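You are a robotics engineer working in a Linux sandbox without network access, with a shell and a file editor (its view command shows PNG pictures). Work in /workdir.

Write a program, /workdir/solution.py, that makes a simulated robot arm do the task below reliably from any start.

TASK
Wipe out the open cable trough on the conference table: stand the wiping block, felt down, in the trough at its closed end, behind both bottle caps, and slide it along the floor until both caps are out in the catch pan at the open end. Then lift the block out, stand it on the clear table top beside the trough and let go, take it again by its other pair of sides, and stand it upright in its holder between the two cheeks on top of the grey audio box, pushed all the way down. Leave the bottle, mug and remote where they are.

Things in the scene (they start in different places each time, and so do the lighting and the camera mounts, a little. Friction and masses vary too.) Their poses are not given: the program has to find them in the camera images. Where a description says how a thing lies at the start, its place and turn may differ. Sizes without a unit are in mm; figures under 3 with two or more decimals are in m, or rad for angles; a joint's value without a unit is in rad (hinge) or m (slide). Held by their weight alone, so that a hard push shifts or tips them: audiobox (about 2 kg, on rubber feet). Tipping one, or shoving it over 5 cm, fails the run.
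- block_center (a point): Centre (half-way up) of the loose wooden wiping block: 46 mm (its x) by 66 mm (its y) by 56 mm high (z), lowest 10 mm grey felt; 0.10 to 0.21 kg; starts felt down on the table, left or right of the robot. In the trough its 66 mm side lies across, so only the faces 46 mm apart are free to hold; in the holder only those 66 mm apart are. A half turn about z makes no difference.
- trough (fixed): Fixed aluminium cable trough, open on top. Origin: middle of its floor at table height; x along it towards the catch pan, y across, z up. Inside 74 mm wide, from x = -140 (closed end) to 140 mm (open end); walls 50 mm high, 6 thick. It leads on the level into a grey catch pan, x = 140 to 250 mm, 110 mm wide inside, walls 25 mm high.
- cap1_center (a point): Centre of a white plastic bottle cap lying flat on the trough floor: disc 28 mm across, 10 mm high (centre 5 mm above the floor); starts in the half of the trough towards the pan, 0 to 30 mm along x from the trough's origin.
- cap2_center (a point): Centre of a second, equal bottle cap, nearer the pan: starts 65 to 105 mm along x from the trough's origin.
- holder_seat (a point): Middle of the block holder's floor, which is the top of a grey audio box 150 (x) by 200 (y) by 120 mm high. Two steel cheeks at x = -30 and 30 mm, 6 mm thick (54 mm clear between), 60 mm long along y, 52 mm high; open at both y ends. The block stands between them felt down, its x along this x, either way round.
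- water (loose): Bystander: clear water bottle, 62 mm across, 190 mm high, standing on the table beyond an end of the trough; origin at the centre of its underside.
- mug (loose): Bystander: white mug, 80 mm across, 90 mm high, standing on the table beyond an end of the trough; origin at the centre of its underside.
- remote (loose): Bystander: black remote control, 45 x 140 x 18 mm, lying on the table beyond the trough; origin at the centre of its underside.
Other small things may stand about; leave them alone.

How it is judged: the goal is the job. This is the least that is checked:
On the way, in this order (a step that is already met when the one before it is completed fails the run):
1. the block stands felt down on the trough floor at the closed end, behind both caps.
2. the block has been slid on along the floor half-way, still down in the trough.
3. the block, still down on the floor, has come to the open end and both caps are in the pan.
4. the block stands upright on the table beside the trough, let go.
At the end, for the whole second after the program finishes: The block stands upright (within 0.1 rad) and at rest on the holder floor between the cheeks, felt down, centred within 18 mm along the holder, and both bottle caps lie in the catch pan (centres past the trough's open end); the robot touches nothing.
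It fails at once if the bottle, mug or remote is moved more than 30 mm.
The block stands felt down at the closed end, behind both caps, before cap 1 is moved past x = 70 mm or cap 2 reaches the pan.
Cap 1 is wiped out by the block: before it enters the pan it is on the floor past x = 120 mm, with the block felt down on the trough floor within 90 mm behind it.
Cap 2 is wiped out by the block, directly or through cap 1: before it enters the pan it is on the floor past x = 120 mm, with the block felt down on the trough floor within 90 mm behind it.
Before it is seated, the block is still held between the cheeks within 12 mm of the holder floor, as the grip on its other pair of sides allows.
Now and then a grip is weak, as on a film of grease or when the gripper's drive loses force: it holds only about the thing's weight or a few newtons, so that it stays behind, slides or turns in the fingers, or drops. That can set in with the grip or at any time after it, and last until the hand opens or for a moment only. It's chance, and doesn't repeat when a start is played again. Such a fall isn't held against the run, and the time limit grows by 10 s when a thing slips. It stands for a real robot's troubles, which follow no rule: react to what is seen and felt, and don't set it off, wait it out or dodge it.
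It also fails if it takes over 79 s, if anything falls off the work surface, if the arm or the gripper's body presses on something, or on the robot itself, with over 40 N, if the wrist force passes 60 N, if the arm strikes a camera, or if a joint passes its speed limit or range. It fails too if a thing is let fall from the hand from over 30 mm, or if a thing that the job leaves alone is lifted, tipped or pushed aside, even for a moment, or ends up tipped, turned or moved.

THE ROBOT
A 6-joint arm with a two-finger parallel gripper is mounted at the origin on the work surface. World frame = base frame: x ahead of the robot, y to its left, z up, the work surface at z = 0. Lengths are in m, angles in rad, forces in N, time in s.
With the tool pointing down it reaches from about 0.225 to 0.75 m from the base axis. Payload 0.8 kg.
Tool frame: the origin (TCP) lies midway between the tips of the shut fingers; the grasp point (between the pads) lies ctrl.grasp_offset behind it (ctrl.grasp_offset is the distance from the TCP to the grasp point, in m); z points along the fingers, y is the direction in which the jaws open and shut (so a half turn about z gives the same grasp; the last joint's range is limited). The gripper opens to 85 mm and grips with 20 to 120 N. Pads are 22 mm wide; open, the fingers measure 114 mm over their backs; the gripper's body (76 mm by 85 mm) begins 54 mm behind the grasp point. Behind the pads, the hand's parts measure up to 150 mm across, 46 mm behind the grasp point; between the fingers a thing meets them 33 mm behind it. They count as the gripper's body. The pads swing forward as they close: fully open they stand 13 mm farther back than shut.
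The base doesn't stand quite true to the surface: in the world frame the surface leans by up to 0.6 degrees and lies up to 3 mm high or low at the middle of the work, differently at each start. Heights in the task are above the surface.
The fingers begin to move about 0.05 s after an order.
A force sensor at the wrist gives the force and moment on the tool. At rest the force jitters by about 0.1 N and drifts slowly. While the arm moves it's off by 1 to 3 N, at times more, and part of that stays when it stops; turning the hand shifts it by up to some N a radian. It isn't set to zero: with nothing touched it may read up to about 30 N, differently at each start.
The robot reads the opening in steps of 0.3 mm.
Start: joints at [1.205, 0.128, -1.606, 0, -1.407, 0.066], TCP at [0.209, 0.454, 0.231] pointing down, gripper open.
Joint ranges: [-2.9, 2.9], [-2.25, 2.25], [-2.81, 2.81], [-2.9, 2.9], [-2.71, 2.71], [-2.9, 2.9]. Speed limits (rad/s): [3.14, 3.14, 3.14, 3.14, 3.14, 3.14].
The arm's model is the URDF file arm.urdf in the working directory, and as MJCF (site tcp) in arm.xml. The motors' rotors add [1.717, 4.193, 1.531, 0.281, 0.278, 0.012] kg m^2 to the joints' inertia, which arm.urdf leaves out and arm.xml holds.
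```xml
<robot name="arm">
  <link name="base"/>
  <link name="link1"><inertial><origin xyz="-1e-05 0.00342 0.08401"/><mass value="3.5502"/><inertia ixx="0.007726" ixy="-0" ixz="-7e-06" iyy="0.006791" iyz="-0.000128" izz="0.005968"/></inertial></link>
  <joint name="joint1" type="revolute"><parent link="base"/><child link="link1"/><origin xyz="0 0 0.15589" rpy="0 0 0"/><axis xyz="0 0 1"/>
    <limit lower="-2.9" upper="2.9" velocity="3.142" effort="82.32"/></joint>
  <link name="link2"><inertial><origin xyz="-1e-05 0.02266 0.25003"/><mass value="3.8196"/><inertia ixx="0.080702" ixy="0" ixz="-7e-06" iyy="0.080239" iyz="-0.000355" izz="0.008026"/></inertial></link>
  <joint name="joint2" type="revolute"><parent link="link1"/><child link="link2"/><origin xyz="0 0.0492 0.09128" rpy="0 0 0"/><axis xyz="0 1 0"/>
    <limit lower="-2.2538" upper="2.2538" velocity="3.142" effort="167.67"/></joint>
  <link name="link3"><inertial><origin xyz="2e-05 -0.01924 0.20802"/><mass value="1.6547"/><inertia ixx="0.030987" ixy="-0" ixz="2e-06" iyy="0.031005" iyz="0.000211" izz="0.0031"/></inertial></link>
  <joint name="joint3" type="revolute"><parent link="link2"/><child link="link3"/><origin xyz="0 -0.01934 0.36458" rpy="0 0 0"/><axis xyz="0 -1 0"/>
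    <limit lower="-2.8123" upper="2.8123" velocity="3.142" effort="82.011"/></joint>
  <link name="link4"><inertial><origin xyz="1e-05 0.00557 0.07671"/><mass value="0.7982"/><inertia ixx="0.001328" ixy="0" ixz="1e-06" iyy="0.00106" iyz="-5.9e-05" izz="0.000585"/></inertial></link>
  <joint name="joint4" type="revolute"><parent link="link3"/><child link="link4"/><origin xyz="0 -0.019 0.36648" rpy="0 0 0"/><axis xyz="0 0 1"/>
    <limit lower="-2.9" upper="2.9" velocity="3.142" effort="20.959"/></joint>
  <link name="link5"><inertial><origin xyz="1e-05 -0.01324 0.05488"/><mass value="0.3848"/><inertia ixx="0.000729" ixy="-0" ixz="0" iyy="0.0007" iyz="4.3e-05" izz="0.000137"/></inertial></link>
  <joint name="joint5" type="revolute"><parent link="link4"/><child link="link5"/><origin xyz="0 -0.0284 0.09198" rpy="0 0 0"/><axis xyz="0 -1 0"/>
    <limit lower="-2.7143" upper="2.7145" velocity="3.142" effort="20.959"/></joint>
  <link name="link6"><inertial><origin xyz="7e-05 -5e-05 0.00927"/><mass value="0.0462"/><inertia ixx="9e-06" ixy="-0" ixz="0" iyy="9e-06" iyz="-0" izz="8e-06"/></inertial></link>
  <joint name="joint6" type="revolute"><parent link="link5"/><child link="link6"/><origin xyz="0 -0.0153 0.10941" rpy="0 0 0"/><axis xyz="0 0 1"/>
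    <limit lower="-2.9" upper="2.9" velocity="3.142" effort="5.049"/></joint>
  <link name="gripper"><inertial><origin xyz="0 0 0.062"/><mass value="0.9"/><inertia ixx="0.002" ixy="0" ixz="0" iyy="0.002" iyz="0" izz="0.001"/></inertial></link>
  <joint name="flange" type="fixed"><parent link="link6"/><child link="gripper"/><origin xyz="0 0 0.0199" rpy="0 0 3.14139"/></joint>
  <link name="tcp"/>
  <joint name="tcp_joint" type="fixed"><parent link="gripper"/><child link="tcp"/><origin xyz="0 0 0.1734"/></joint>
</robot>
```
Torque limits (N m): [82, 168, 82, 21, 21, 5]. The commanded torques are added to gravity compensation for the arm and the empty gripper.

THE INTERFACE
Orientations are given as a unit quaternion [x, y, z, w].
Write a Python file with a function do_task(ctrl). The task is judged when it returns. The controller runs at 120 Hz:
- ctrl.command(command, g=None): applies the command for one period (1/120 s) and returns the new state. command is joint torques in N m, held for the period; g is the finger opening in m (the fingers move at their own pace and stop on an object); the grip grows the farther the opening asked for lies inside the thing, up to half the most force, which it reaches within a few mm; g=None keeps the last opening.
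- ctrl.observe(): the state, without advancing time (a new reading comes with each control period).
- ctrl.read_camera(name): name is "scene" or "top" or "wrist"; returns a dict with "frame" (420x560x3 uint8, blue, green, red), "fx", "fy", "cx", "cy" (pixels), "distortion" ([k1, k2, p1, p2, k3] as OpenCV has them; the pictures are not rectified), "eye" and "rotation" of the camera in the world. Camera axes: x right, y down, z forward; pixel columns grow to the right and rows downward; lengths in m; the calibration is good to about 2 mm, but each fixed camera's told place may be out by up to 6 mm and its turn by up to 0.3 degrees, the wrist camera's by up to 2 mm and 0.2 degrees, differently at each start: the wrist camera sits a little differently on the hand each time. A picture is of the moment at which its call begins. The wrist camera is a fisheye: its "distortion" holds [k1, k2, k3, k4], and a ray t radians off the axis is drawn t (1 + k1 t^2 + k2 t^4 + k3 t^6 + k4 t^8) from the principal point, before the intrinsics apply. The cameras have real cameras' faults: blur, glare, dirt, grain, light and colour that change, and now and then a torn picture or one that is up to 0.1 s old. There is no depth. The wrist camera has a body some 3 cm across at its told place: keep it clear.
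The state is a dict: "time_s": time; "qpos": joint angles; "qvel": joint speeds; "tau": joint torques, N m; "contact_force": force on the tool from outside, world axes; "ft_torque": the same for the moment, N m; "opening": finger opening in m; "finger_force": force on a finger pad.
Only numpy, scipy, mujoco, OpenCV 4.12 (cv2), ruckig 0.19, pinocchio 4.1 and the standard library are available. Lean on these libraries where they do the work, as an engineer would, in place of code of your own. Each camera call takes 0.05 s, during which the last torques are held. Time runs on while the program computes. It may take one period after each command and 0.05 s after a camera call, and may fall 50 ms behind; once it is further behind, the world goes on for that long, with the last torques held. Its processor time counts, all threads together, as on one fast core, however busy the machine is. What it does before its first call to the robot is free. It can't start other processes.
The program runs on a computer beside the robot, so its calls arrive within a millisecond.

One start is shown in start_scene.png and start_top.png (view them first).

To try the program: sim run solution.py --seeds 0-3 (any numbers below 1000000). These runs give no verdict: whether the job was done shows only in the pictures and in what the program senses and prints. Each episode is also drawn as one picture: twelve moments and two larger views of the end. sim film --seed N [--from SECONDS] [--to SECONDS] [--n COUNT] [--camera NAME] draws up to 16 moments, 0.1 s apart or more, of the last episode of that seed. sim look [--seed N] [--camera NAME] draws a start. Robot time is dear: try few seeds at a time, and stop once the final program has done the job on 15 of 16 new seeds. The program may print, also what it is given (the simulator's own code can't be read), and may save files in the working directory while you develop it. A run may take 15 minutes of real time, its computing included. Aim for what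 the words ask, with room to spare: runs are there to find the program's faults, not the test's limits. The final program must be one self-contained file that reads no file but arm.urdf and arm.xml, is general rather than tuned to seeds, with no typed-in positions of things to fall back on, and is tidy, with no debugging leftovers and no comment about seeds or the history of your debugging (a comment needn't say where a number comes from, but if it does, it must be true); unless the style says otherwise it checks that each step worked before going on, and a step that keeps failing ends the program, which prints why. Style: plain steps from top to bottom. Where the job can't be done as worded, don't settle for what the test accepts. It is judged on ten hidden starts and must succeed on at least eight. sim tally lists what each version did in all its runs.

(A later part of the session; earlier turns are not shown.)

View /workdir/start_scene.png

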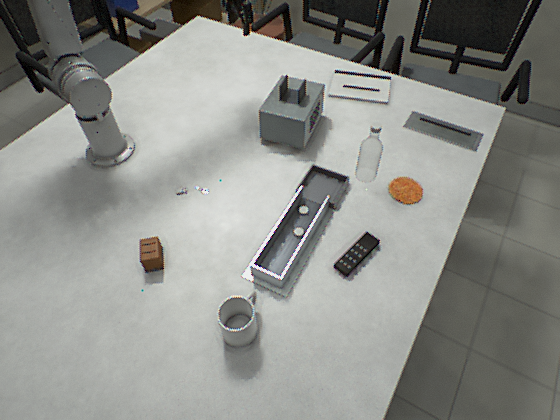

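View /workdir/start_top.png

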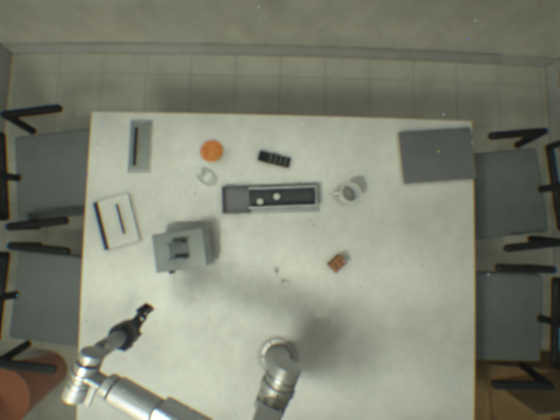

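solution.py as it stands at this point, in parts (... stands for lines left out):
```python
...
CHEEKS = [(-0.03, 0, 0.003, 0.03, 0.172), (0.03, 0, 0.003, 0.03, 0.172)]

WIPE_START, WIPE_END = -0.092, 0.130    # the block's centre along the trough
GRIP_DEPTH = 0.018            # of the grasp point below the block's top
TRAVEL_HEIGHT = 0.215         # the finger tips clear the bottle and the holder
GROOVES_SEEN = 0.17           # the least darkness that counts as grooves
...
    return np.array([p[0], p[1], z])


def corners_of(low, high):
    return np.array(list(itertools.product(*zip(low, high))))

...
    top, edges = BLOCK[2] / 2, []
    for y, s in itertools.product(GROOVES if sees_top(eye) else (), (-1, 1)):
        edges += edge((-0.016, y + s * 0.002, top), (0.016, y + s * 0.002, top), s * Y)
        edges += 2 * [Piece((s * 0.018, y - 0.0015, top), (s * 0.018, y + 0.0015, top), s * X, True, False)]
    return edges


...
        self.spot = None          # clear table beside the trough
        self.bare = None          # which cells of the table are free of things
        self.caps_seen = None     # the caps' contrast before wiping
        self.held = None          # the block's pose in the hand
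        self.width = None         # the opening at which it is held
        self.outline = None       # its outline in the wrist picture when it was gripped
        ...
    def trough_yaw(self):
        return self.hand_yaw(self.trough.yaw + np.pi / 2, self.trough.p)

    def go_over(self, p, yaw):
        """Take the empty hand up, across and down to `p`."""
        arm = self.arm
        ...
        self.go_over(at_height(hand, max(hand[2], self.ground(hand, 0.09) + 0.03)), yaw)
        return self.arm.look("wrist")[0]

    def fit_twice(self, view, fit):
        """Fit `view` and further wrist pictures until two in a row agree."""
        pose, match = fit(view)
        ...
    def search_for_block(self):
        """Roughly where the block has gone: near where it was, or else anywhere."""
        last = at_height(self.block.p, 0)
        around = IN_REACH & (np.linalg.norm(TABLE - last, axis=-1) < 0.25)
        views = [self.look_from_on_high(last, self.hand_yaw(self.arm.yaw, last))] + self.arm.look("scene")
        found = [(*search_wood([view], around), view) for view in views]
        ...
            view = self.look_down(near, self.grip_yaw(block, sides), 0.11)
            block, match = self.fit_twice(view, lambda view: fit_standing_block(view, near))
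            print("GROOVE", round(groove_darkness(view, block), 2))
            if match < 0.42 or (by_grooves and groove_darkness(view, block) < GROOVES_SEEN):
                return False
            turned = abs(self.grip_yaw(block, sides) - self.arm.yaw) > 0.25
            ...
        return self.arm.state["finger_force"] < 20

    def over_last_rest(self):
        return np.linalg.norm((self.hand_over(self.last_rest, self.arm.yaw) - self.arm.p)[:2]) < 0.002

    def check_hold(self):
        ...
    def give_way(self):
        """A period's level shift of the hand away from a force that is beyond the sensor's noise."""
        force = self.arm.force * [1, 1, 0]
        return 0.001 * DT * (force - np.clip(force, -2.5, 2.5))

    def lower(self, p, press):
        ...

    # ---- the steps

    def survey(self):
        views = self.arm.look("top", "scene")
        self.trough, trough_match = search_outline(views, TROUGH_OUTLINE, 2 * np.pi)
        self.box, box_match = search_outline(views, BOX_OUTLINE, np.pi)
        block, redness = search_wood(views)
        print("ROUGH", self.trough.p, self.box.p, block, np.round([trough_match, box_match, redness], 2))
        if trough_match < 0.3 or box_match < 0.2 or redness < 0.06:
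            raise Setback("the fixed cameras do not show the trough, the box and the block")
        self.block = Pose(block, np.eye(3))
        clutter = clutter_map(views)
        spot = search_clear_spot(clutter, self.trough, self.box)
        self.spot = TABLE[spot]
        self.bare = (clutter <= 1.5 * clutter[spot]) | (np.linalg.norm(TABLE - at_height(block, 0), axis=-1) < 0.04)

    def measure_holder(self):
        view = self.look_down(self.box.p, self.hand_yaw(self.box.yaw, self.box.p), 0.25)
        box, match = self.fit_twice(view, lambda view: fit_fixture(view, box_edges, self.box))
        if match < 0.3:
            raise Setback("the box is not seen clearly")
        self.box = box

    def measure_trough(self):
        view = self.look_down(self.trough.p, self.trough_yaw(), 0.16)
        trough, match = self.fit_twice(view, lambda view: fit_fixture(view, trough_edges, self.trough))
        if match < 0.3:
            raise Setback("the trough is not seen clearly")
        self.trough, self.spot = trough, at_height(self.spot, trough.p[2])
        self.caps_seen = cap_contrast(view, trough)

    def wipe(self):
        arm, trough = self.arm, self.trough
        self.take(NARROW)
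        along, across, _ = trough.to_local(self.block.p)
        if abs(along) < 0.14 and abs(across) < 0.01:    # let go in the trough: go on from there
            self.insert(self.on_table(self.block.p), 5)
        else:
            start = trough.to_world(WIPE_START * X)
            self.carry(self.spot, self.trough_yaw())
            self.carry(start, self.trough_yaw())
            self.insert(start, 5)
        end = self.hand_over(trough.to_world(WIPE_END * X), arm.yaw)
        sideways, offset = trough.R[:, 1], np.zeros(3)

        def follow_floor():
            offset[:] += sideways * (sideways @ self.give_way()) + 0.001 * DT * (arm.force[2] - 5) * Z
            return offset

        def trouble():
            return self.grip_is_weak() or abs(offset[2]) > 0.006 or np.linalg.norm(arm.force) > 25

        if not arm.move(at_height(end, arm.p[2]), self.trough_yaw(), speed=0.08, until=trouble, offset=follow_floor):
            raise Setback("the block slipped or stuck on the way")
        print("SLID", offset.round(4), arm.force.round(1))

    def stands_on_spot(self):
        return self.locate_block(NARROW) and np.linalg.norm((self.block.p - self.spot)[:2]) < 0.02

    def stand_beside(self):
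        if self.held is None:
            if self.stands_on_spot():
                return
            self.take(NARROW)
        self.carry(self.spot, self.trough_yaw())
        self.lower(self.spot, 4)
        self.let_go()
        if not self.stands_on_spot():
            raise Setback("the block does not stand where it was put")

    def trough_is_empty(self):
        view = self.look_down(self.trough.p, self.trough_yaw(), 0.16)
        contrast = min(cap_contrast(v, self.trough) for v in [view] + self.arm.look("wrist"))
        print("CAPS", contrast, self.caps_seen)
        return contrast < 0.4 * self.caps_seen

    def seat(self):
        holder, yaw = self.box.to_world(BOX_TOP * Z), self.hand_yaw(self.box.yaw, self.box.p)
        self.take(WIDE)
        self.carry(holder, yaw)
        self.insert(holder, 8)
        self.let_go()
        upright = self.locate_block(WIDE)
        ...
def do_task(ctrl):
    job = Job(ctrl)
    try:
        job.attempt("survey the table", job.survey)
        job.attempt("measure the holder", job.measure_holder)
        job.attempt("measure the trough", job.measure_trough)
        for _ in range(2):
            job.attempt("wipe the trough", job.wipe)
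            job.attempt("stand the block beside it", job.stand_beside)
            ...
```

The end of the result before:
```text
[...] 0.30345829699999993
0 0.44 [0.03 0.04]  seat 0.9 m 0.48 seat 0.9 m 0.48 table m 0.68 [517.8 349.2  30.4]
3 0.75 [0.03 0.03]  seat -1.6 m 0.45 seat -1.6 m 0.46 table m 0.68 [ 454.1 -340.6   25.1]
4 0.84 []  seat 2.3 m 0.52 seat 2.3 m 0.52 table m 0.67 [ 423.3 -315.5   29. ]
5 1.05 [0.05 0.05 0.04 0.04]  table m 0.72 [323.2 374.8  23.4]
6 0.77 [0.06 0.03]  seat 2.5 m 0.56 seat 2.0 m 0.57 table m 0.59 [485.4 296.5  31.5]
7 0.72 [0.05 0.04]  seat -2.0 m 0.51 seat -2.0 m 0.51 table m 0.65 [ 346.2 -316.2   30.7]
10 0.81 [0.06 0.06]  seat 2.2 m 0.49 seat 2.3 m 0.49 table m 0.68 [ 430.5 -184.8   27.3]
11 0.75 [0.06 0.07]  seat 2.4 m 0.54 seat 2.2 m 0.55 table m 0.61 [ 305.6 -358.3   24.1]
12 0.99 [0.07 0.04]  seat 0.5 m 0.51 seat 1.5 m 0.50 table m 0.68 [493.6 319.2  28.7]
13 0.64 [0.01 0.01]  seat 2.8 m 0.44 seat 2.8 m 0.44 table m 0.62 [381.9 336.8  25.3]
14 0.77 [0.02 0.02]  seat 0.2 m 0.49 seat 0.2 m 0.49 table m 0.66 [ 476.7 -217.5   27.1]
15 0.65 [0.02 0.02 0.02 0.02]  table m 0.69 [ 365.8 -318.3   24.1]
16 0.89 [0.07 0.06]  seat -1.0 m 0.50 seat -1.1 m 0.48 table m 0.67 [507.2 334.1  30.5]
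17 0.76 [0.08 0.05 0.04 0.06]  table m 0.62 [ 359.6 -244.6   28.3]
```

```bash
cd /workdir; python - <<'E'
s=open('solution.py').read()
def rep(a,b):
    global s
    assert s.count(a)==1,a
    s=s.replace(a,b)
def cut(a,b,new):
    global s
    i=s.index(a);j=s.index(b,i);s=s[:i]+new+s[j:]
rep("""        edges += 2 * [Piece((s * 0.018, y - 0.0015, top), (s * 0.018, y + 0.0015, top), s * X, True, False)]
""","")
rep("if match < 0.42 or (by","if match < 0.4 or (by")
cut("    def survey(self):","    def stands_on_spot",'''    def survey(self):
        """Find the things roughly with the fixed cameras, and choose the clear spot."""
        views = self.arm.look("top", "scene")
        trough, trough_match = search_outline(views, TROUGH_OUTLINE, 2 * np.pi)
        box, box_match = search_outline(views, BOX_OUTLINE, np.pi)
        block, redness = search_wood(views)
        print("ROUGH", trough.p, box.p, block, np.round([trough_match, box_match, redness], 2))
        if trough_match < 0.3 or box_match < 0.2 or redness < 0.06:
            raise Setback("the fixed cameras do not show the trough, the box and the block")
        self.trough, self.box, self.block = trough, box, Pose(block, np.eye(3))
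        clutter = clutter_map(views)
        spot = search_clear_spot(clutter, trough, box)
        self.spot = TABLE[spot]
        self.bare = (clutter <= 1.5 * clutter[spot]) | (level_distance(TABLE, block) < 0.04)

    def measure(self, name, view, model, rough):
        pose, match = self.fit_twice(view, lambda view: fit_fixture(view, model, rough))
        if match < 0.22 or level_distance(pose.p, rough.p) > 0.02:
            raise Setback(f"the wrist camera does not find the {name} where the others show it")
        return pose

    def find_things(self):
        if self.box is not None:
            self.go_over(*self.home)
        self.survey()
        view = self.look_down(self.box.p, self.holder_yaw(), 0.25)
        self.box = self.measure("box", view, box_edges, self.box)
        view = self.look_into_trough()
        self.trough = self.measure("trough", view, trough_edges, self.trough)
        self.spot = self.on_table(self.spot)
        self.caps_seen = cap_contrast(view, self.trough)
        if self.caps_seen < 0.15:
            raise Setback("no cap is seen in the trough")

    def wipe(self):
        arm, trough, yaw = self.arm, self.trough, self.trough_yaw()
        self.take(NARROW)
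        along, across, _ = trough.to_local(self.block.p)
        in_trough = abs(along) < 0.14 and abs(across) < 0.01
        if in_trough and self.wipe_begun:
            start = self.on_table(self.block.p)
        else:
            start = trough.to_world(WIPE_START * X)
            if not in_trough:
                self.carry(self.spot, yaw)    # this way round keeps clear of what stands at the ends
            self.carry(start, yaw)
        self.insert(start, WIPE_PRESS)
        arm.wait(0.2)
        self.wipe_begun = True

        sideways, offset = trough.R[:, 1], np.zeros(3)

        def follow_floor():
            offset[:] += sideways * (sideways @ self.give_way()) + YIELD * DT * (arm.force[2] - WIPE_PRESS) * Z
            return offset

        def trouble():
            return self.grip_is_weak() or abs(offset[2]) > 0.006 or np.linalg.norm(arm.force) > 25

        end = at_height(self.hand_over(trough.to_world(WIPE_END * X), yaw), arm.p[2])
        if not arm.move(end, yaw, speed=0.08, until=trouble, offset=follow_floor):
            raise Setback("the block slipped or stuck on the way")
        print("SLID", offset.round(4), arm.force.round(1))

''')
rep("view = self.look_down(self.trough.p, self.trough_yaw(), 0.16)\n        contrast = min(cap_contrast(v, self.trough) for v in [view] + self.arm.look(\"wrist\"))",
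    "views = [self.look_into_trough()] + self.arm.look(\"wrist\")\n        contrast = min(cap_contrast(view, self.trough) for view in views)")
rep("    def fit_twice(","    def look_into_trough(self):\n        return self.look_down(self.trough.p, self.trough_yaw(), 0.16)\n\n    def fit_twice(")
rep("    def go_over(","    def holder_yaw(self):\n        return self.hand_yaw(self.box.yaw, self.box.p)\n\n    def go_over(")
rep("holder, yaw = self.box.to_world(BOX_TOP * Z), self.hand_yaw(self.box.yaw, self.box.p)","holder = self.box.to_world(BOX_TOP * Z)")
rep("self.carry(holder, yaw)\n        self.insert(holder, 8)","self.carry(holder, self.holder_yaw())\n        self.insert(holder, SEAT_PRESS)")
rep("return 0.001 * DT * (force","return YIELD * DT * (force")
rep("GRIP_DEPTH =","WIPE_PRESS, SEAT_PRESS = 5.0, 8.0       # N\nYIELD = 0.001                 # m/s by which the hand gives way per N\nGRIP_DEPTH =")
rep("        self.held = None          #","        self.wipe_begun = False   # the block has stood at the closed end\n        self.held = None          #")
rep('''        job.attempt("survey the table", job.survey)
        job.attempt("measure the holder", job.measure_holder)
        job.attempt("measure the trough", job.measure_trough)
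''','''        job.attempt("find the things", job.find_things)
''')
rep("def corners_of(","def level_distance(a, b):\n    return np.linalg.norm((a - b)[..., :2], axis=-1)\n\n\ndef corners_of(")
import re
s=re.sub(r"np\.linalg\.norm\(\(([\w\.]+) - ([\w\.]+)\)\[:2\]\)",r"level_distance(\1, \2)",s)
rep("np.linalg.norm((self.hand_over(self.last_rest, self.arm.yaw) - self.arm.p)[:2])","level_distance(self.hand_over(self.last_rest, self.arm.yaw), self.arm.p)")
rep("np.linalg.norm(TABLE - last, axis=-1)","level_distance(TABLE, last)")
open('solution.py','w').write(s)
E
cat solution.py
```

```bash
cd /workdir; sed -n '395,640p' solution.py
```

```text
"""Wipe two bottle caps out of a cable trough, regrip the block and seat it in its holder.

The fixed cameras find things roughly and the wrist camera finds them finely. Each thing is
measured with the hand turned as it will be for the work, so that the error in the camera's
mount is the same for the block and for the gap it goes into. Heights are found by touch.
"""
import itertools
from typing import NamedTuple

import cv2
import mujoco
import numpy as np
from ruckig import InputParameter, Ruckig, Trajectory
from scipy.optimize import least_squares
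from scipy.spatial.transform import Rotation

cv2.setNumThreads(1)

DT = 1 / 120
X, Y, Z = np.eye(3)
ZERO = np.zeros(3)

BLOCK = np.array([0.046, 0.066, 0.056])
FELT = 0.010
WOOD = np.array([-BLOCK / 2 + FELT * Z + 0.0004, BLOCK / 2 - 0.0004])    # less its rounded edges
GROOVES = (-0.0125, 0.0125)   # y of the two dark grooves across its top
NARROW, WIDE = 0, 1           # the block's axis that lies between the jaws
BOX_TOP = 0.120

# Solids as (centre x, centre y, half length x, half length y, top), each in its thing's frame.
TROUGH_WALLS = [(0, -0.04, 0.14, 0.003, 0.05), (0, 0.04, 0.14, 0.003, 0.05), (-0.143, 0, 0.003, 0.043, 0.05),
                (0.195, -0.058, 0.055, 0.003, 0.025), (0.195, 0.058, 0.055, 0.003, 0.025),
                (0.253, 0, 0.003, 0.061, 0.025)]
BOX = (0, 0, 0.075, 0.1, BOX_TOP)
CHEEKS = [(-0.03, 0, 0.003, 0.03, 0.172), (0.03, 0, 0.003, 0.03, 0.172)]

WIPE_START, WIPE_END = -0.092, 0.130    # the block's centre along the trough
WIPE_PRESS, SEAT_PRESS = 5.0, 8.0       # N
YIELD = 0.001                 # m/s by which the hand gives way per N
GRIP_DEPTH = 0.018            # of the grasp point below the block's top
TRAVEL_HEIGHT = 0.215         # the finger tips clear the bottle and the holder
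GROOVES_SEEN = 0.17           # the least darkness that counts as grooves
FINGER_ROW = 255              # the wrist picture is free of the hand above this row
TRIES = 5


class Setback(Exception):
    """A step did not work; it may be tried again."""


class GiveUp(Exception):
    """The job cannot be finished."""


# ---------------------------------------------------------------- geometry

def turn(axis, angle):
    return cv2.Rodrigues(axis * float(angle))[0]


class Pose(NamedTuple):
    p: np.ndarray
    R: np.ndarray

    @property
    def yaw(self):
        return np.arctan2(self.R[1, 0], self.R[0, 0])

    def to_world(self, points):
        return np.asarray(points) @ self.R.T + self.p

    def to_local(self, points):
        return (np.asarray(points) - self.p) @ self.R

    def __matmul__(self, other):
        return Pose(self.to_world(other.p), self.R @ other.R)

    def inverse(self):
        return Pose(-self.p @ self.R, self.R.T)


def hand_rotation(yaw, tilt=0.0):
    """Fingers down with the camera's side facing `yaw`, then tilted about the jaws' axis."""
    return turn(Z, yaw) @ turn(Y, tilt) @ np.diag([1.0, -1.0, -1.0])


def at_height(p, z):
    return np.array([p[0], p[1], z])


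def level_distance(a, b):
    return np.linalg.norm((a - b)[..., :2], axis=-1)


def corners_of(low, high):
    return np.array(list(itertools.product(*zip(low, high))))


def lean(block):
    return np.arccos(np.clip(block.R[2, 2], -1, 1))


def distance_to(solid, pose, points):
    """Level distance from a solid's footprint."""
    outside = np.abs(pose.to_local(points)[..., :2] - solid[:2]) - solid[2:4]
    return np.linalg.norm(np.maximum(outside, 0), axis=-1)


# ---------------------------------------------------------------- pictures

class View:
    """One picture with its camera model."""

    def __init__(self, name, shot):
        self.image = shot["frame"].astype(np.float32)
        self.pose = Pose(np.array(shot["eye"]), Rotation.from_quat(shot["rotation"]).as_matrix())
        self.K = np.array([[shot["fx"], 0, shot["cx"]], [0, shot["fy"], shot["cy"]], [0, 0, 1.0]])
        self.distortion = np.array(shot["distortion"], float)
        self.lens = cv2.fisheye if name == "wrist" else cv2
        self.clear_size = (self.image.shape[1], FINGER_ROW if name == "wrist" else self.image.shape[0])
        smooth = cv2.GaussianBlur(self.image, (0, 0), 0.9)
        blue, green, red = cv2.split(smooth)
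        self.grey = np.sqrt((blue + green + red) / (3 * smooth.mean()))
        self.redness = np.log(red + 6) - 0.5 * np.log((green + 6) * (blue + 6))

    def project(self, points):
        local = self.pose.to_local(points).reshape(-1, 1, 3)
        pixels = self.lens.projectPoints(local, ZERO, ZERO, self.K, self.distortion)[0]
        return pixels.reshape(*np.shape(points)[:-1], 2)

    def plan(self, channel, grid):
        """The picture resampled on a level grid of world points."""
        return read_pixels(channel, self.project(grid))


def read_pixels(channel, pixels):
    return cv2.remap(channel, pixels.astype(np.float32), None, cv2.INTER_LINEAR,
                     borderMode=cv2.BORDER_REPLICATE)


def level_grid(xs, ys, z=0.0):
    return np.stack(np.meshgrid(xs, ys, [z], indexing="ij"), -1)[:, :, 0]


def peak(score):
    return np.unravel_index(np.argmax(score), score.shape)


def spot_contrast(plan, inner, outer):
    """Mean over a disc less the mean over a ring around it; radii in cells."""
    r = np.hypot(*np.mgrid[-outer - 1:outer + 2, -outer - 1:outer + 2])
    disc, ring = r <= inner, np.abs(r - outer) <= 1
    return cv2.filter2D(plan, -1, disc / disc.sum() - ring / ring.sum())


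# ---------------------------------------------------------------- rough search, fixed cameras

CELL = 0.004
TABLE = level_grid(np.arange(0.05, 0.88, CELL), np.arange(-0.66, 0.66, CELL))
IN_REACH = np.abs(np.linalg.norm(TABLE, axis=-1) - 0.5) < 0.28

# Level lines as (x from, x to, y from, y to, height).
TROUGH_OUTLINE = ([(-0.14, 0.14, y, y, 0.05) for y in (-0.037, 0.037)]
                  + [(0.145, 0.25, y, y, 0.025) for y in (-0.058, 0.058)]
                  + 2 * [(-0.14, -0.14, -0.035, 0.035, 0.05), (0.253, 0.253, -0.055, 0.055, 0.025)])
BOX_OUTLINE = ([(-0.07, 0.07, y, y, BOX_TOP) for y in (-0.1, 0.1)]
               + [(x, x, -0.095, 0.095, BOX_TOP) for x in (-0.075, 0.075)])


def edge_directions(views, height):
    """Edges in the plan view at a height, as complex numbers of twice their normal's angle."""
    field = 0
    for view in views:
        plan = cv2.GaussianBlur(view.plan(np.log(view.grey + 0.05), TABLE + height * Z), (0, 0), 0.7)
        along_x, along_y = np.gradient(plan)
        doubled = (along_x + 1j * along_y) ** 2
        field = field + doubled / (np.abs(doubled) + 0.02 ** 2)
    return (field / len(views)).astype(np.complex64)


def search_outline(views, outline, full_turn):
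    """The place and turn at which an outline best matches the edges seen, and how well."""
    pad = 70
    rows, columns = IN_REACH.shape
    fields = {z: np.pad(edge_directions(views, z), pad) for z in {line[4] for line in outline}}
    found = []
    for yaw in np.arange(0, full_turn, np.radians(3)):
        R = turn(Z, yaw)
        facing_x = {z: (f * np.complex64(np.exp(-2j * yaw))).real.copy() for z, f in fields.items()}
        total, count = np.zeros((rows, columns), np.float32), 0
        for x0, x1, y0, y1, z in outline:
            points = np.linspace([x0, y0], [x1, y1], int(np.hypot(x1 - x0, y1 - y0) / 0.016) + 1)
            add = np.add if x0 == x1 else np.subtract
            for i, j in np.rint(points @ R[:2, :2].T / CELL).astype(int) + pad:
                add(total, facing_x[z][i:i + rows, j:j + columns], out=total)
            count += len(points)
        cell = peak(total * IN_REACH)
        found.append((Pose(TABLE[cell], R), total[cell] / count))
    return max(found, key=lambda match: match[1])


def search_wood(views, where=IN_REACH):
    """The block-sized spot that is redder than its surroundings in every view, and by how much."""
    contrast = []
    for view in views:
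        pixels = view.project(TABLE + 0.04 * Z)
        contrast.append(spot_contrast(read_pixels(view.redness, pixels), 5, 18))
        where = where & (pixels > 0).all(-1) & (pixels < view.clear_size).all(-1)
    score = np.prod(np.maximum(contrast, 0.005), 0) ** (1 / len(views)) * where
    return TABLE[peak(score)] + 0.04 * Z, score.max()


def clutter_map(views):
    """The sharpest detail seen within a hand's reach of each place on the table."""
    clutter = 0
    for view in views:
        plan = cv2.GaussianBlur(view.plan(np.log(view.grey + 0.05), TABLE), (0, 0), 1.0)
        detail = np.abs(plan - cv2.GaussianBlur(plan, (0, 0), 4.0))
        clutter = clutter + cv2.dilate(detail, cv2.getStructuringElement(cv2.MORPH_ELLIPSE, (31, 31)))
    return clutter


def search_clear_spot(clutter, trough, box):
    """The cell of bare table on the robot's side of the trough that leaves the hand most room."""
    local = trough.to_local(TABLE)
    along, beside = local[..., 0], local[..., 1] * np.sign(trough.to_local(ZERO)[1])
    room = distance_to(BOX, box, TABLE)
    allowed = (np.abs(along) < 0.12) & (beside > 0.125) & (beside < 0.19) & (room > 0.1) & IN_REACH
    if not allowed.any():
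        raise Setback("no room is seen beside the trough")
    cost = clutter + 0.5 * np.abs(beside - 0.14) + 0.1 * np.abs(along) + np.maximum(0.16 - room, 0)
    return peak(np.where(allowed, -cost, -np.inf))


# ---------------------------------------------------------------- fine fit, wrist camera

class Piece(NamedTuple):
    """A short piece of a model's edge."""
    start: np.ndarray
    end: np.ndarray
    across: np.ndarray    # points to the brighter (or redder) side
    signed: bool          # False if either side may be the brighter
    in_colour: bool       # sought in the redness, not in the grey picture


def edge(start, end, across, signed=True, in_colour=False):
    count = max(2, round(np.linalg.norm(np.subtract(end, start)) / 0.015))
    knots = np.linspace(start, end, count + 1)
    return [Piece(a, b, across, signed, in_colour) for a, b in zip(knots[:-1], knots[1:])]


def trough_edges(_eye):
    edges = 2 * edge((-0.14, -0.033, 0.05), (-0.14, 0.033, 0.05), -X)
    edges += edge((-0.146, -0.033, 0.05), (-0.146, 0.033, 0.05), X)
    edges += edge((0.14, -0.025, 0), (0.14, 0.025, 0), X)
    for s in (-1, 1):
        edges += edge((-0.135, s * 0.037, 0.05), (0.135, s * 0.037, 0.05), s * Y)
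        edges += edge((-0.135, s * 0.043, 0.05), (0.135, s * 0.043, 0.05), -s * Y)
    return edges


def box_edges(_eye):
    edges = []
    for s in (-1, 1):
        edges += edge((s * 0.0745, -0.092, BOX_TOP), (s * 0.0745, 0.092, BOX_TOP), X, signed=False)
        edges += edge((-0.068, s * 0.0995, BOX_TOP), (0.068, s * 0.0995, BOX_TOP), Y, signed=False)
        edges += 2 * edge((s * 0.033, -0.028, 0.172), (s * 0.033, 0.028, 0.172), s * X)
    return edges


def wood_edges(eye):
    """The outline of the block's wooden part as seen from `eye`."""
    sees = np.array([eye < WOOD[0], eye > WOOD[1]])
    edges = []
    for i, j, k in ((0, 1, 2), (1, 2, 0), (2, 0, 1)):
        for a, b in itertools.product((0, 1), repeat=2):
            if sees[a, i] != sees[b, j]:
                ends = WOOD.copy()
                ends[:, i], ends[:, j] = WOOD[a, i], WOOD[b, j]
                ends[:, k] += (0.003, -0.003)
                edges += edge(*ends, WOOD.mean(0) - ends.mean(0), in_colour=True)
    return edges


def sees_top(eye):
    return eye[2] > BLOCK[2] / 2 + 0.2 * np.linalg.norm(eye)


def groove_edges(eye):
    top, edges = BLOCK[2] / 2, []
    for y, s in itertools.product(GROOVES if sees_top(eye) else (), (-1, 1)):
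        edges += edge((-0.016, y + s * 0.002, top), (0.016, y + s * 0.002, top), s * Y)
    return edges


def block_edges(eye):
    return wood_edges(eye) + groove_edges(eye)


SPAN = 40    # pixels searched on each side of a model edge


def edge_profiles(view, edges, pose, freedoms):
    """For each piece in view: the picture's slope across it, and pixels moved per unit freedom."""
    start, end, across, signed, in_colour = map(np.array, zip(*edges))
    start, end, across = start @ pose.R.T, end @ pose.R.T, across @ pose.R.T
    middle, tiny = (start + end) / 2, 1e-4
    nudges = [across] + [shift + np.cross(axis, middle) for shift, axis, _ in freedoms]
    points = np.array([start, end, middle] + [middle + tiny * nudge for nudge in nudges])
    a, b, centre, *nudged = view.project(pose.p + points)
    length = np.linalg.norm(b - a, axis=1)
    normal = (b - a)[:, ::-1] * [1, -1] / length[:, None]
    rates = np.sum((nudged - centre) * normal, -1).T / tiny
    side = np.sign(rates[:, :1])
    along = centre[:, None] + np.linspace(-0.45, 0.45, 8)[:, None] * (b - a)[:, None]
    pixels = along[:, :, None] + np.arange(-SPAN, SPAN + 1)[:, None] * (side * normal)[:, None, None]
    grey, redness = (read_pixels(channel, np.vstack(pixels)).reshape(pixels.shape[:3]).mean(1)
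                     for channel in (view.grey, view.redness))
    slope = np.gradient(np.where(in_colour[:, None], redness, grey), axis=1)
    slope = np.where(signed[:, None], np.maximum(slope, 0), np.abs(slope))
    seen = (np.abs(centre - view.K[:2, 2]) < view.K[:2, 2] - 4).all(1) & (length > 3)
    return slope[seen], (side * rates[:, 1:])[seen]


def fit_edges(view, model, pose, freedoms, scales=(1, 0.35, 0.12)):
    """Coarse-to-fine search for the pose that lays a model's edges on the picture's.

    A freedom is (shift direction, turn axis, range). Returns the pose and a match from 0 to 1.
    """
    directions = np.array([freedom[:2] for freedom in freedoms])
    count = (41, 33, 15)[len(freedoms) - 1]
    grid = np.stack(np.meshgrid(*[np.linspace(-f[2], f[2], count) for f in freedoms]), -1).reshape(-1, len(freedoms))
    for scale in scales:
        slope, rates = edge_profiles(view, model(pose.to_local(view.pose.p)), pose, freedoms)
        if len(slope) < 2:
            return pose, 0.0
        slope = cv2.GaussianBlur(slope / (slope.max(1, keepdims=True) + 0.015), (9, 1), 0.5 + scale)
        offsets = (scale * grid @ rates.T + SPAN).astype(np.float32)
        pieces = np.tile(np.arange(len(slope), dtype=np.float32), (len(grid), 1))
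        match = cv2.remap(slope, offsets, pieces, cv2.INTER_CUBIC).mean(1)
        shift, rotation = np.tensordot(scale * grid[np.argmax(match)], directions, 1)
        pose = Pose(pose.p + shift, cv2.Rodrigues(rotation)[0] @ pose.R)
    return pose, match.max()


def on_level(shift, yaw):
    return [(X, ZERO, shift), (Y, ZERO, shift), (ZERO, Z, yaw)]


def fit_fixture(view, model, pose):
    """Its place along its own x gets a search to itself: long sides would drown out the ends."""
    for shift, yaw in ((0.014, 0.07), (0.004, 0.02)):
        along, across = pose.R[:, 0], pose.R[:, 1]
        pose, _ = fit_edges(view, model, pose, [(along, ZERO, shift), (across, ZERO, shift), (ZERO, Z, yaw)])
        along, across = pose.R[:, 0], pose.R[:, 1]
        pose, _ = fit_edges(view, model, pose, [(along, ZERO, 0.012)])
        pose, match = fit_edges(view, model, pose, [(along, ZERO, 0.003), (across, ZERO, 0.002), (Z, ZERO, 0.006)])
< truncated lines 358-721 >
...r the box, the hand turned to grip it."""
        block = self.block
        floor = self.box.p[2] + BOX_TOP if block.p[2] > BOX_TOP else self.trough.p[2]
        for _ in range(3):
            near = at_height(block.p, floor + BLOCK[2] / 2)
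            view = self.look_down(near, self.grip_yaw(block, sides), 0.11)
            block, match = self.fit_twice(view, lambda view: fit_standing_block(view, near))
            print("GROOVE", round(groove_darkness(view, block), 2))
            if match < 0.4 or (by_grooves and groove_darkness(view, block) < GROOVES_SEEN):
                return False
            turned = abs(self.grip_yaw(block, sides) - self.arm.yaw) > 0.25
            if not turned and np.linalg.norm(block.p - near) < 0.02:
                break
        self.block = block
        return True

    def locate_block(self, sides):
        """Measure the block however it lies. True if it stands felt down."""
        if not self.lost and self.locate_standing(sides, by_grooves=True):
            return True
        self.locate_fallen()
        return lean(self.block) < 0.25 and self.locate_standing(sides, by_grooves=False)

    # ---- holding the block

    def dropped(self):
        return self.arm.state["opening"] < self.width - 0.004

    def grip_is_weak(self):
        return self.arm.state["finger_force"] < 20

    def over_last_rest(self):
        return level_distance(self.hand_over(self.last_rest, self.arm.yaw), self.arm.p) < 0.002

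    def check_hold(self):
        """The block's outline in the wrist picture must be where it was when it was gripped."""
        if self.outline is None:
            return
        for _ in range(2):
            outline = held_outline(self.arm.look("wrist")[0])
            print("HOLD", np.round([now @ then for now, then in zip(outline, self.outline)], 2))
            if all(now @ then > 0.4 for now, then in zip(outline, self.outline)):
                return
        raise Setback("the block has shifted in the fingers")

    def opening_for(self, sides):
        """The wider of two openings at which the fingers can go down beside the block, if any."""
        block = self.block
        hand = Pose(block.p, hand_rotation(self.grip_yaw(block, sides)))
        for opening in BLOCK[sides] + np.array([0.018, 0.010]):
            across = opening / 2 + np.linspace(0, 0.0145, 4)
            fingers = hand.to_world(level_grid(np.linspace(-0.011, 0.011, 5), np.r_[across, -across]))
            if self.ground(fingers, 0.002) < block.p[2] - 0.008:
                return opening
        return None

    def grip(self, sides):
        arm, block = self.arm, self.block
        top = block.to_world(corners_of(-BLOCK / 2, BLOCK / 2))[:, 2].max()
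        goal = at_height(block.p, top - GRIP_DEPTH - self.grasp_offset)
        arm.opening = self.opening_for(sides) or BLOCK[sides] + 0.010
        arm.move(at_height(goal, max(top + 0.015, self.ground(goal, 0.09) + 0.01)), self.grip_yaw(block, sides))
        arm.zero_force()
        if not arm.move(goal, speed=0.08, until=lambda: arm.force[2] > 8):
            arm.move(at_height(arm.p, top + 0.02))
            raise Setback("a finger met something beside the block")
        arm.set_opening(BLOCK[sides] - 0.012)
        held = arm.hand.inverse() @ block
        self.held, self.width, self.resting = Pose(held.p * [1, 0, 1], held.R), BLOCK[sides], True
        if abs(arm.state["opening"] - self.width) > 0.003 or self.grip_is_weak():
            raise Setback("the grip did not take")
        in_full_view = self.ground(block.p + 0.03 * arm.hand.R[:, 0], 0.015) < 0.02
        self.outline = held_outline(arm.look("wrist")[0]) if in_full_view else None

    def take(self, sides):
        """Grip the standing block by the given sides, first moving it if that cannot be done."""
        upright = self.locate_block(sides)
        for _ in range(3):
            if upright and self.opening_for(sides):
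                break
            self.stand_up(upright)
            upright = self.locate_block(sides)
        if not upright:
            raise Setback("the block does not stand")
        self.grip(sides)

    def stand_up(self, upright):
        """Take the block as it lies and stand it on the clear spot."""
        self.say("the block is hemmed in" if upright else "the block has fallen over")
        slope = np.abs(self.block.R[2, :2])
        self.grip(min((NARROW, WIDE), key=lambda s: slope[s] + (0 if self.opening_for(s) else 0.4)))
        up = self.held.R[:, 2]
        tilt = np.clip(-np.arctan2(up[0], -up[2]), -1.08, 1.08)
        if abs(tilt) < 0.2:
            self.carry(self.spot, self.trough_yaw())
        else:
            # The hand leans away from the box and a little towards the base; a block that is
            # within a half radian of upright then drops onto its felt.
            away = -np.sign(np.cross(self.spot, self.box.p)[2])
            bearing = np.arctan2(self.spot[1], self.spot[0])
            yaw = bearing + away * (2.0 if tilt > 0 else 2.0 - np.pi)
            self.carry(self.spot, yaw)
            self.move_held(self.hand_over(self.spot + 0.04 * Z, yaw, tilt), yaw, tilt)
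        self.lower(self.spot, 3)
        self.let_go()

    def hand_over(self, p, yaw, tilt=0.0):
        """The hand's place that has the held block over `p`, its lowest point at p's height."""
        block = Pose(ZERO, hand_rotation(yaw, tilt)) @ self.held
        return p - at_height(block.p, block.to_world(corners_of(-BLOCK / 2, BLOCK / 2))[:, 2].min())

    def move_held(self, p, yaw=None, tilt=None, wary=True):
        """Move with the block. If `wary`, stop for a weak grip where it can be put down."""
        arm = self.arm
        most_force = np.linalg.norm(arm.force) + 12

        def trouble():
            if self.dropped():
                return "the block has left the fingers"
            if np.linalg.norm(arm.force) > most_force:
                return "the block has met something"
            if wary and self.grip_is_weak() and (self.over_last_rest() or self.is_bare(arm.p)):
                return "the grip has gone weak"
            return None

        if self.resting:
            self.resting, self.last_rest = False, arm.p - self.hand_over(ZERO, arm.yaw, arm.tilt)
        if not arm.move(p, yaw, tilt, speed=0.35, until=trouble):
            raise Setback(trouble() or "the block was disturbed")

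    def carry(self, p, yaw, wary=True):
        """Lift the block clear of what lies on the way, and take it over `p`.

        When not `wary` the block is known to sit badly in the fingers, and is given more room.
        """
        arm = self.arm
        way = np.linspace(arm.p, p, 40)
        height = max(self.trough.p[2] + 0.03, self.ground(way, 0.05) + 0.02, self.ground(way, 0.1) - 0.055)
        goal = self.hand_over(at_height(p, height + (0 if wary else 0.035)), yaw)
        if goal[2] > arm.p[2] + 0.003:
            self.move_held(at_height(arm.p, goal[2]), wary=wary)
            if wary:
                self.check_hold()
        self.move_held(at_height(goal, arm.p[2]), yaw, 0.0, wary)

    def give_way(self):
        """A period's level shift of the hand away from a force that is beyond the sensor's noise."""
        force = self.arm.force * [1, 1, 0]
        return YIELD * DT * (force - np.clip(force, -2.5, 2.5))

    def lower(self, p, press):
        """Lower the block to the floor at `p` until it presses. Returns how far above it stopped."""
        arm = self.arm
        floor = self.hand_over(p, arm.yaw, arm.tilt)[2]

        def touches():
            return arm.force[2] > 7 or self.dropped()

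        if arm.p[2] > floor + 0.1:
            arm.move(at_height(arm.p, floor + 0.06), speed=0.3, until=touches)
        arm.zero_force()
        if arm.move(at_height(arm.p, min(arm.p[2], floor + 0.012)), speed=0.07, until=touches):
            while arm.force[2] < press and arm.p[2] > floor - 0.012 and not self.dropped():
                speed = 0.02 if arm.force[2] < 2.5 else 0.006
                arm.step(arm.p + self.give_way() - speed * DT * Z, arm.yaw, arm.tilt)
        arm.wait(0.1)
        if self.dropped():
            raise Setback("the block has left the fingers")
        self.resting = arm.p[2] < floor + 0.02
        print("DOWN", round(arm.p[2] - floor, 4), arm.force.round(1))
        return arm.p[2] - floor

    def insert(self, p, press):
        """Lower the block into a gap, trying to either side if it lands on the rim."""
        arm = self.arm
        self.check_hold()
        above = arm.p
        for shift in (0.003, -0.003, 0.0):
            height = self.lower(p, press)
            if height <= -0.012:
                raise Setback("the block slides in the fingers")
            if self.resting:
                return
            arm.move(at_height(arm.p, above[2]))
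            self.check_hold()
            arm.move(above + shift * arm.hand.R[:, 0])
        raise Setback("the block does not go in")

    def let_go(self):
        arm = self.arm
        hand = arm.hand
        self.block = Pose((hand @ self.held).p, turn(Z, (hand @ self.held).yaw))
        self.lost = self.dropped()
        arm.set_opening(min(max(self.width, arm.state["opening"]) + 0.010, 0.085))
        self.held = None
        arm.move(arm.p - 0.06 * hand.R[:, 2])
        if abs(arm.tilt) > 0.01:
            arm.move(arm.p + 0.08 * Z)
            arm.move(arm.p, tilt=0.0)

    def free_hand(self):
        """After a setback: put the block down if it is still in the fingers, and open them."""
        arm = self.arm
        if self.held is None:
            return
        if not self.resting and not self.dropped():
            if self.grip_is_weak() and self.over_last_rest():
                self.lower(self.last_rest, 3)
            else:
                if not self.is_bare(arm.p):
                    self.carry(self.spot, self.hand_yaw(arm.yaw, self.spot), wary=False)
                self.lower(self.on_table(arm.p), 3)
        self.let_go()

    # ---- the steps

    def survey(self):
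        """Find the things roughly with the fixed cameras, and choose the clear spot."""
        views = self.arm.look("top", "scene")
        trough, trough_match = search_outline(views, TROUGH_OUTLINE, 2 * np.pi)
        box, box_match = search_outline(views, BOX_OUTLINE, np.pi)
        block, redness = search_wood(views)
        print("ROUGH", trough.p, box.p, block, np.round([trough_match, box_match, redness], 2))
        if trough_match < 0.3 or box_match < 0.2 or redness < 0.06:
            raise Setback("the fixed cameras do not show the trough, the box and the block")
        self.trough, self.box, self.block = trough, box, Pose(block, np.eye(3))
        clutter = clutter_map(views)
        spot = search_clear_spot(clutter, trough, box)
        self.spot = TABLE[spot]
        self.bare = (clutter <= 1.5 * clutter[spot]) | (level_distance(TABLE, block) < 0.04)

    def measure(self, name, view, model, rough):
        pose, match = self.fit_twice(view, lambda view: fit_fixture(view, model, rough))
        if match < 0.22 or level_distance(pose.p, rough.p) > 0.02:
            raise Setback(f"the wrist camera does not find the {name} where the others show it")
        return pose

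    def find_things(self):
        if self.box is not None:
            self.go_over(*self.home)
        self.survey()
        view = self.look_down(self.box.p, self.holder_yaw(), 0.25)
        self.box = self.measure("box", view, box_edges, self.box)
        view = self.look_into_trough()
        self.trough = self.measure("trough", view, trough_edges, self.trough)
        self.spot = self.on_table(self.spot)
        self.caps_seen = cap_contrast(view, self.trough)
        if self.caps_seen < 0.15:
            raise Setback("no cap is seen in the trough")

    def wipe(self):
        arm, trough, yaw = self.arm, self.trough, self.trough_yaw()
        self.take(NARROW)
        along, across, _ = trough.to_local(self.block.p)
        in_trough = abs(along) < 0.14 and abs(across) < 0.01
        if in_trough and self.wipe_begun:
            start = self.on_table(self.block.p)
        else:
            start = trough.to_world(WIPE_START * X)
            if not in_trough:
                self.carry(self.spot, yaw)    # this way round keeps clear of what stands at the ends
            self.carry(start, yaw)
        self.insert(start, WIPE_PRESS)
        arm.wait(0.2)
        self.wipe_begun = True

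        sideways, offset = trough.R[:, 1], np.zeros(3)

        def follow_floor():
            offset[:] += sideways * (sideways @ self.give_way()) + YIELD * DT * (arm.force[2] - WIPE_PRESS) * Z
            return offset

        def trouble():
            return self.grip_is_weak() or abs(offset[2]) > 0.006 or np.linalg.norm(arm.force) > 25

        end = at_height(self.hand_over(trough.to_world(WIPE_END * X), yaw), arm.p[2])
        if not arm.move(end, yaw, speed=0.08, until=trouble, offset=follow_floor):
            raise Setback("the block slipped or stuck on the way")
        print("SLID", offset.round(4), arm.force.round(1))

    def stands_on_spot(self):
        return self.locate_block(NARROW) and level_distance(self.block.p, self.spot) < 0.02

    def stand_beside(self):
        if self.held is None:
            if self.stands_on_spot():
                return
            self.take(NARROW)
        self.carry(self.spot, self.trough_yaw())
        self.lower(self.spot, 4)
        self.let_go()
        if not self.stands_on_spot():
            raise Setback("the block does not stand where it was put")

    def trough_is_empty(self):
        views = [self.look_into_trough()] + self.arm.look("wrist")
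        contrast = min(cap_contrast(view, self.trough) for view in views)
        print("CAPS", contrast, self.caps_seen)
        return contrast < 0.4 * self.caps_seen

    def seat(self):
        holder = self.box.to_world(BOX_TOP * Z)
        self.take(WIDE)
        self.carry(holder, self.holder_yaw())
        self.insert(holder, SEAT_PRESS)
        self.let_go()
        upright = self.locate_block(WIDE)
        across, along, _ = self.box.to_local(self.block.p)
        print("SEAT", across, along)
        if not upright or abs(across) > 0.01 or abs(along) > 0.012:
            raise Setback("the block does not sit in the holder")


def do_task(ctrl):
    job = Job(ctrl)
    try:
        job.attempt("find the things", job.find_things)
        for _ in range(2):
            job.attempt("wipe the trough", job.wipe)
            job.attempt("stand the block beside it", job.stand_beside)
            if job.trough_is_empty():
                break
            job.say("a cap is still in the trough")
        else:
            raise GiveUp("wiping does not clear the trough")
        job.attempt("seat the block", job.seat)
    except (GiveUp, Setback) as reason:
        job.say(f"giving up: {reason}")
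    job.arm.wait(0.2)
```

```text
    contours = cv2.findContours(mask, cv2.RETR_EXTERNAL, cv2.CHAIN_APPROX_SIMPLE)[0]
    patches = [contour for contour in contours if cv2.contourArea(contour) > 250]
    return extents(max(patches, key=cv2.contourArea)[:, 0]) if patches else None


def fit_fallen_block(views, near, table):
    """The block in any attitude, from the wood seen from several sides and from its grooves."""
    seen = [(view, reach) for view in views if (reach := wood_extents(view, near)) is not None]
    if len(seen) < 2:
        raise Setback("the block cannot be made out")
    rounding = 0.003
    corners = corners_of(WOOD[0] + rounding, WOOD[1] - rounding)
    normals = np.array([X, -X, Y, -Y, Z])
    on_face = normals @ (corners - WOOD.mean(0)).T > 0

    def pose_of(x):
        return Pose(x[:3], cv2.Rodrigues(x[3:])[0])

    def misfit(x):
        block = pose_of(x)
        sunk = table - (x[2] - np.abs(block.R[2]) @ BLOCK / 2)
        errors = [np.full(8, 2000 * max(sunk - 0.004, 0))]
        for view, reach in seen:
            eye = block.to_local(view.pose.p)
            facing = normals @ eye - np.abs(normals) @ BLOCK / 2
            shown = on_face[facing >= min(0.01, facing.max())].any(0)
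            pixels = view.project(block.to_world(corners[shown]))
            errors.append(extents(pixels) + rounding * view.K[0, 0] / np.linalg.norm(eye) - reach)
        return np.hstack(errors)

    def settle(start):
        """The best fit near a first guess."""
        return start + least_squares(lambda step: misfit(start + step), np.zeros(6), loss="soft_l1", f_scale=3,
                                     x_scale=[0.01] * 3 + [0.3] * 3, max_nfev=12).x

    def doubt(x):
        grooves = [np.clip(3 * (groove_darkness(view, pose_of(x)) - GROOVES_SEEN), -0.5, 0.5)
                   for view in views if sees_top(pose_of(x).to_local(view.pose.p))]
        return np.abs(misfit(x)).mean() - sum(grooves)

    centre = least_squares(lambda p: misfit(np.r_[p, ZERO]), near, x_scale=0.03, max_nfev=10).x
    attitudes = [(yaw, 0, roll) for yaw in range(0, 180, 45) for roll in (0, 180)]
    attitudes += [(yaw, *tip) for yaw in range(0, 360, 45) for tip in ((90, 0), (0, 90))]
    fits = [settle(np.r_[centre, start]) for start in Rotation.from_euler("ZYX", attitudes, degrees=True).as_rotvec()]
    best = min(fits, key=doubt)
    for x in sorted(fits, key=doubt)[:6]: print("EVID", pose_of(x).R[:, 2].round(2), x[:3].round(3), np.abs(misfit(x)).mean().round(2), doubt(x).round(2))
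    if np.median(np.abs(misfit(best))) > 4:
        raise Setback("the block cannot be made out")
    return pose_of(best)


def held_outline(view):
    """The level and the upright edges of the wood ahead of the fingers, each as a unit vector."""
    wood = np.clip((view.redness - np.median(view.redness[:200])) / 0.25, 0, 1)
    level = np.gradient(cv2.GaussianBlur(wood, (0, 0), 2), axis=0)[140:235, 130:380]
    upright = np.gradient(cv2.GaussianBlur(wood, (0, 0), 4), axis=1)[140:265, 130:380]
    return [edges.ravel() / (np.linalg.norm(edges) + 1e-9) for edges in (level, upright)]


def cap_contrast(view, trough):
    """By how much the brightest cap-sized disc on the trough's floor outshines most of its rim."""
    grid = level_grid(np.arange(-0.15, 0.17, 0.002), np.arange(-0.05, 0.051, 0.002), 0.01)
    plan = view.plan(view.grey, trough.to_world(grid))
    darkest_within = cv2.erode(plan, cv2.getStructuringElement(cv2.MORPH_ELLIPSE, (9, 9)))
    around = [np.roll(plan, (round(9 * np.cos(a)), round(9 * np.sin(a))), (0, 1)) for a in np.arange(16) * np.pi / 8]
    contrast = darkest_within - np.percentile(around, 65, axis=0)
    return contrast[(np.abs(grid[..., 0] - 0.005) < 0.13) & (np.abs(grid[..., 1]) < 0.025)].max()


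# ---------------------------------------------------------------- the arm

class Arm:
    """Computed-torque tracking of a hand pose, with straight, jerk-limited moves."""

    BANDWIDTH = np.array([32, 32, 32, 36, 36, 50.0])
    FRICTION = np.array([1.1, 2.0, 1.1, 0.28, 0.28, 0.06])
    DAMPING = np.array([0.7, 1.4, 0.8, 0.15, 0.15, 0.1])

    def __init__(self, ctrl):
        self.model = mujoco.MjModel.from_xml_path("arm.xml")
        self.model.opt.gravity[:] = 0
        self.data = mujoco.MjData(self.model)
        self.ctrl = ctrl
        self.state = ctrl.observe()
        start = self.kinematics(self.state["qpos"])[0]
        self.p, self.yaw, self.tilt = start.p, start.yaw, 0.0
        self.q = self.solve(self.state["qpos"], self.p, self.yaw, self.tilt)
        self.dq = np.zeros(6)
        self.integral = np.zeros(6)
        self.opening = self.state["opening"]
        self.force_zero = self.state["contact_force"].copy()
        self.force = ZERO

    def kinematics(self, q):
        self.data.qpos[:] = q
        mujoco.mj_kinematics(self.model, self.data)
        mujoco.mj_comPos(self.model, self.data)
        jacobian = np.zeros((6, 6))
        mujoco.mj_jacSite(self.model, self.data, jacobian[:3], jacobian[3:], 0)
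        return Pose(self.data.site_xpos[0].copy(), self.data.site_xmat[0].reshape(3, 3).copy()), jacobian

    @property
    def hand(self):
        return self.kinematics(self.state["qpos"])[0]

    def solve(self, q, p, yaw, tilt):
        R = hand_rotation(yaw, tilt)
        for _ in range(12):
            pose, jacobian = self.kinematics(q)
            error = np.r_[p - pose.p, Rotation.from_matrix(R @ pose.R.T).as_rotvec()]
            if np.abs(error).max() < 1e-8 and (np.abs(q) < self.model.jnt_range[:, 1] - 0.05).all():
                return q
            q = q + np.linalg.solve(jacobian, error)
        raise Setback(f"the hand cannot reach {np.round(p, 3)}")

    def step(self, p, yaw, tilt):
        """One control period towards a hand pose."""
        q = self.solve(self.q, p, yaw, tilt)
        dq = (q - self.q) / DT
        error, w = self.q - self.state["qpos"], self.BANDWIDTH
        self.integral += 6 * w ** 2 * error * DT
        self.data.qpos[:], self.data.qvel[:] = self.state["qpos"], self.dq
        self.data.qacc[:] = (np.clip((dq - self.dq) / DT, -15, 15) + w ** 2 * error
                             + 1.6 * w * (self.dq - self.state["qvel"]) + self.integral)
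        mujoco.mj_inverse(self.model, self.data)
        torque = self.data.qfrc_inverse + self.FRICTION * np.tanh(dq / 0.01) + self.DAMPING * dq
        self.p, self.yaw, self.tilt, self.q, self.dq = p, yaw, tilt, q, dq
        self.state = self.ctrl.command(torque, self.opening)
        self.force = self.force + 0.3 * (self.state["contact_force"] - self.force_zero - self.force)

    def wait(self, seconds):
        for _ in range(round(seconds / DT)):
            self.step(self.p, self.yaw, self.tilt)

    def zero_force(self):
        self.wait(0.12)
        self.force_zero, self.force = self.force_zero + self.force, ZERO

    def path(self, p, yaw=None, tilt=None, speed=0.5):
        """The hand poses, one a period, of a straight move that keeps the joints' speeds down."""
        start = np.r_[self.p, self.yaw, self.tilt]
        change = np.r_[p, self.yaw if yaw is None else yaw, self.tilt if tilt is None else tilt] - start
        joints = [self.q]
        for pose in start + np.linspace(0, 1, 13)[1:, None] * change:
            joints.append(self.solve(joints[-1], pose[:3], *pose[3:]))
        if np.abs(change).max() < 1e-4:
            return
        length = np.linalg.norm(change[:3]) + 1e-4
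        joint_travel = 12 * np.abs(np.diff(joints, axis=0)).max() + 1e-4
        acceleration = min(1.6 / length, 7 / joint_travel)
        limits, timing = InputParameter(1), Trajectory(1)
        limits.current_position, limits.target_position = [0], [1]
        limits.max_velocity = [min(speed / length, 2.2 / joint_travel)]
        limits.max_acceleration, limits.max_jerk = [acceleration], [8 * acceleration]
        Ruckig(1).calculate(limits, timing)
        for t in np.arange(DT, timing.duration + DT, DT):
            pose = start + timing.at_time(min(t, timing.duration))[0][0] * change
            yield pose[:3], pose[3], pose[4]

    def move(self, p, yaw=None, tilt=None, speed=0.5, until=None, offset=lambda: ZERO):
        """A straight move, shifted by `offset()`. Brakes and returns False once `until()` holds."""
        for place, *angles in self.path(p, yaw, tilt, speed):
            before = np.r_[self.p, self.yaw, self.tilt]
            self.step(place + offset(), *angles)
            if until and until():
                rate = np.r_[self.p, self.yaw, self.tilt] - before
                periods = int(np.abs(self.dq).max() / (10 * DT)) + 1
                for share in np.linspace(1, 0, periods + 1)[1:]:
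                    self.step(self.p + share * rate[:3], self.yaw + share * rate[3], self.tilt + share * rate[4])
                return False
        return True

    def set_opening(self, opening):
        """Order an opening and wait until the fingers stand still."""
        if opening == self.opening:
            return
        self.opening = opening
        self.wait(0.1)
        for _ in range(20):
            before = self.state["opening"]
            self.wait(0.07)
            if abs(self.state["opening"] - before) < 0.0004:
                break

    def look(self, *names):
        """Pictures taken at rest; the wait outlasts the age of a late picture."""
        self.wait(0.15)
        views = [View(name, self.ctrl.read_camera(name)) for name in names]
        self.state = self.ctrl.observe()
        return views


# ---------------------------------------------------------------- the job

class Job:
    """What is known of the scene, and the job's steps."""

    def __init__(self, ctrl):
        self.arm = Arm(ctrl)
        self.grasp_offset = ctrl.grasp_offset
        self.home = self.arm.p, self.arm.yaw
        self.trough = self.box = self.block = None    # poses as last seen
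        self.spot = None          # clear table beside the trough
        self.bare = None          # which cells of the table are free of things
        self.caps_seen = None     # the caps' contrast before wiping
        self.wipe_begun = False   # the block has stood at the closed end
        self.held = None          # the block's pose in the hand
        self.width = None         # the opening at which it is held
        self.outline = None       # its outline in the wrist picture when it was gripped
        self.resting = True       # it stands on something
        self.last_rest = None     # where it stood before it was lifted
        self.lost = False         # it fell, and has to be searched for

    def say(self, text):
        print(f"{self.arm.state['time_s']:5.1f} s  {text}")

    def attempt(self, name, step):
        """Do a step; after a setback, free the hand and try again."""
        for tried in range(TRIES):
            try:
                if tried:
                    self.free_hand()
                step()
                return self.say(f"{name}: done")
            except Setback as reason:
                self.say(f"{name}: {reason}")
        raise GiveUp(f"'{name}' failed {TRIES} times")

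    # ---- knowing the way

    def ground(self, points, margin):
        """The height of the highest known solid within `margin` of any of the points."""
        solids = [(s, self.trough) for s in TROUGH_WALLS] + [(s, self.box) for s in [BOX] + CHEEKS]
        tops = [pose.p[2] + s[4] for s, pose in solids if distance_to(s, pose, points).min() <= margin]
        return max(tops, default=self.trough.p[2])

    def on_table(self, p):
        return at_height(p, self.trough.p[2])

    def is_bare(self, p):
        cell = np.rint((p - TABLE[0, 0])[:2] / CELL).astype(int)
        return self.bare[tuple(cell)] and self.ground(p, 0.06) < 0.02 and self.ground(p, 0.1) < 0.1

    def hand_yaw(self, yaw, p):
        """`yaw` or its half turn: in the wrist's range, the camera away from the trough's ends."""
        bearing = np.arctan2(p[1], p[0])
```

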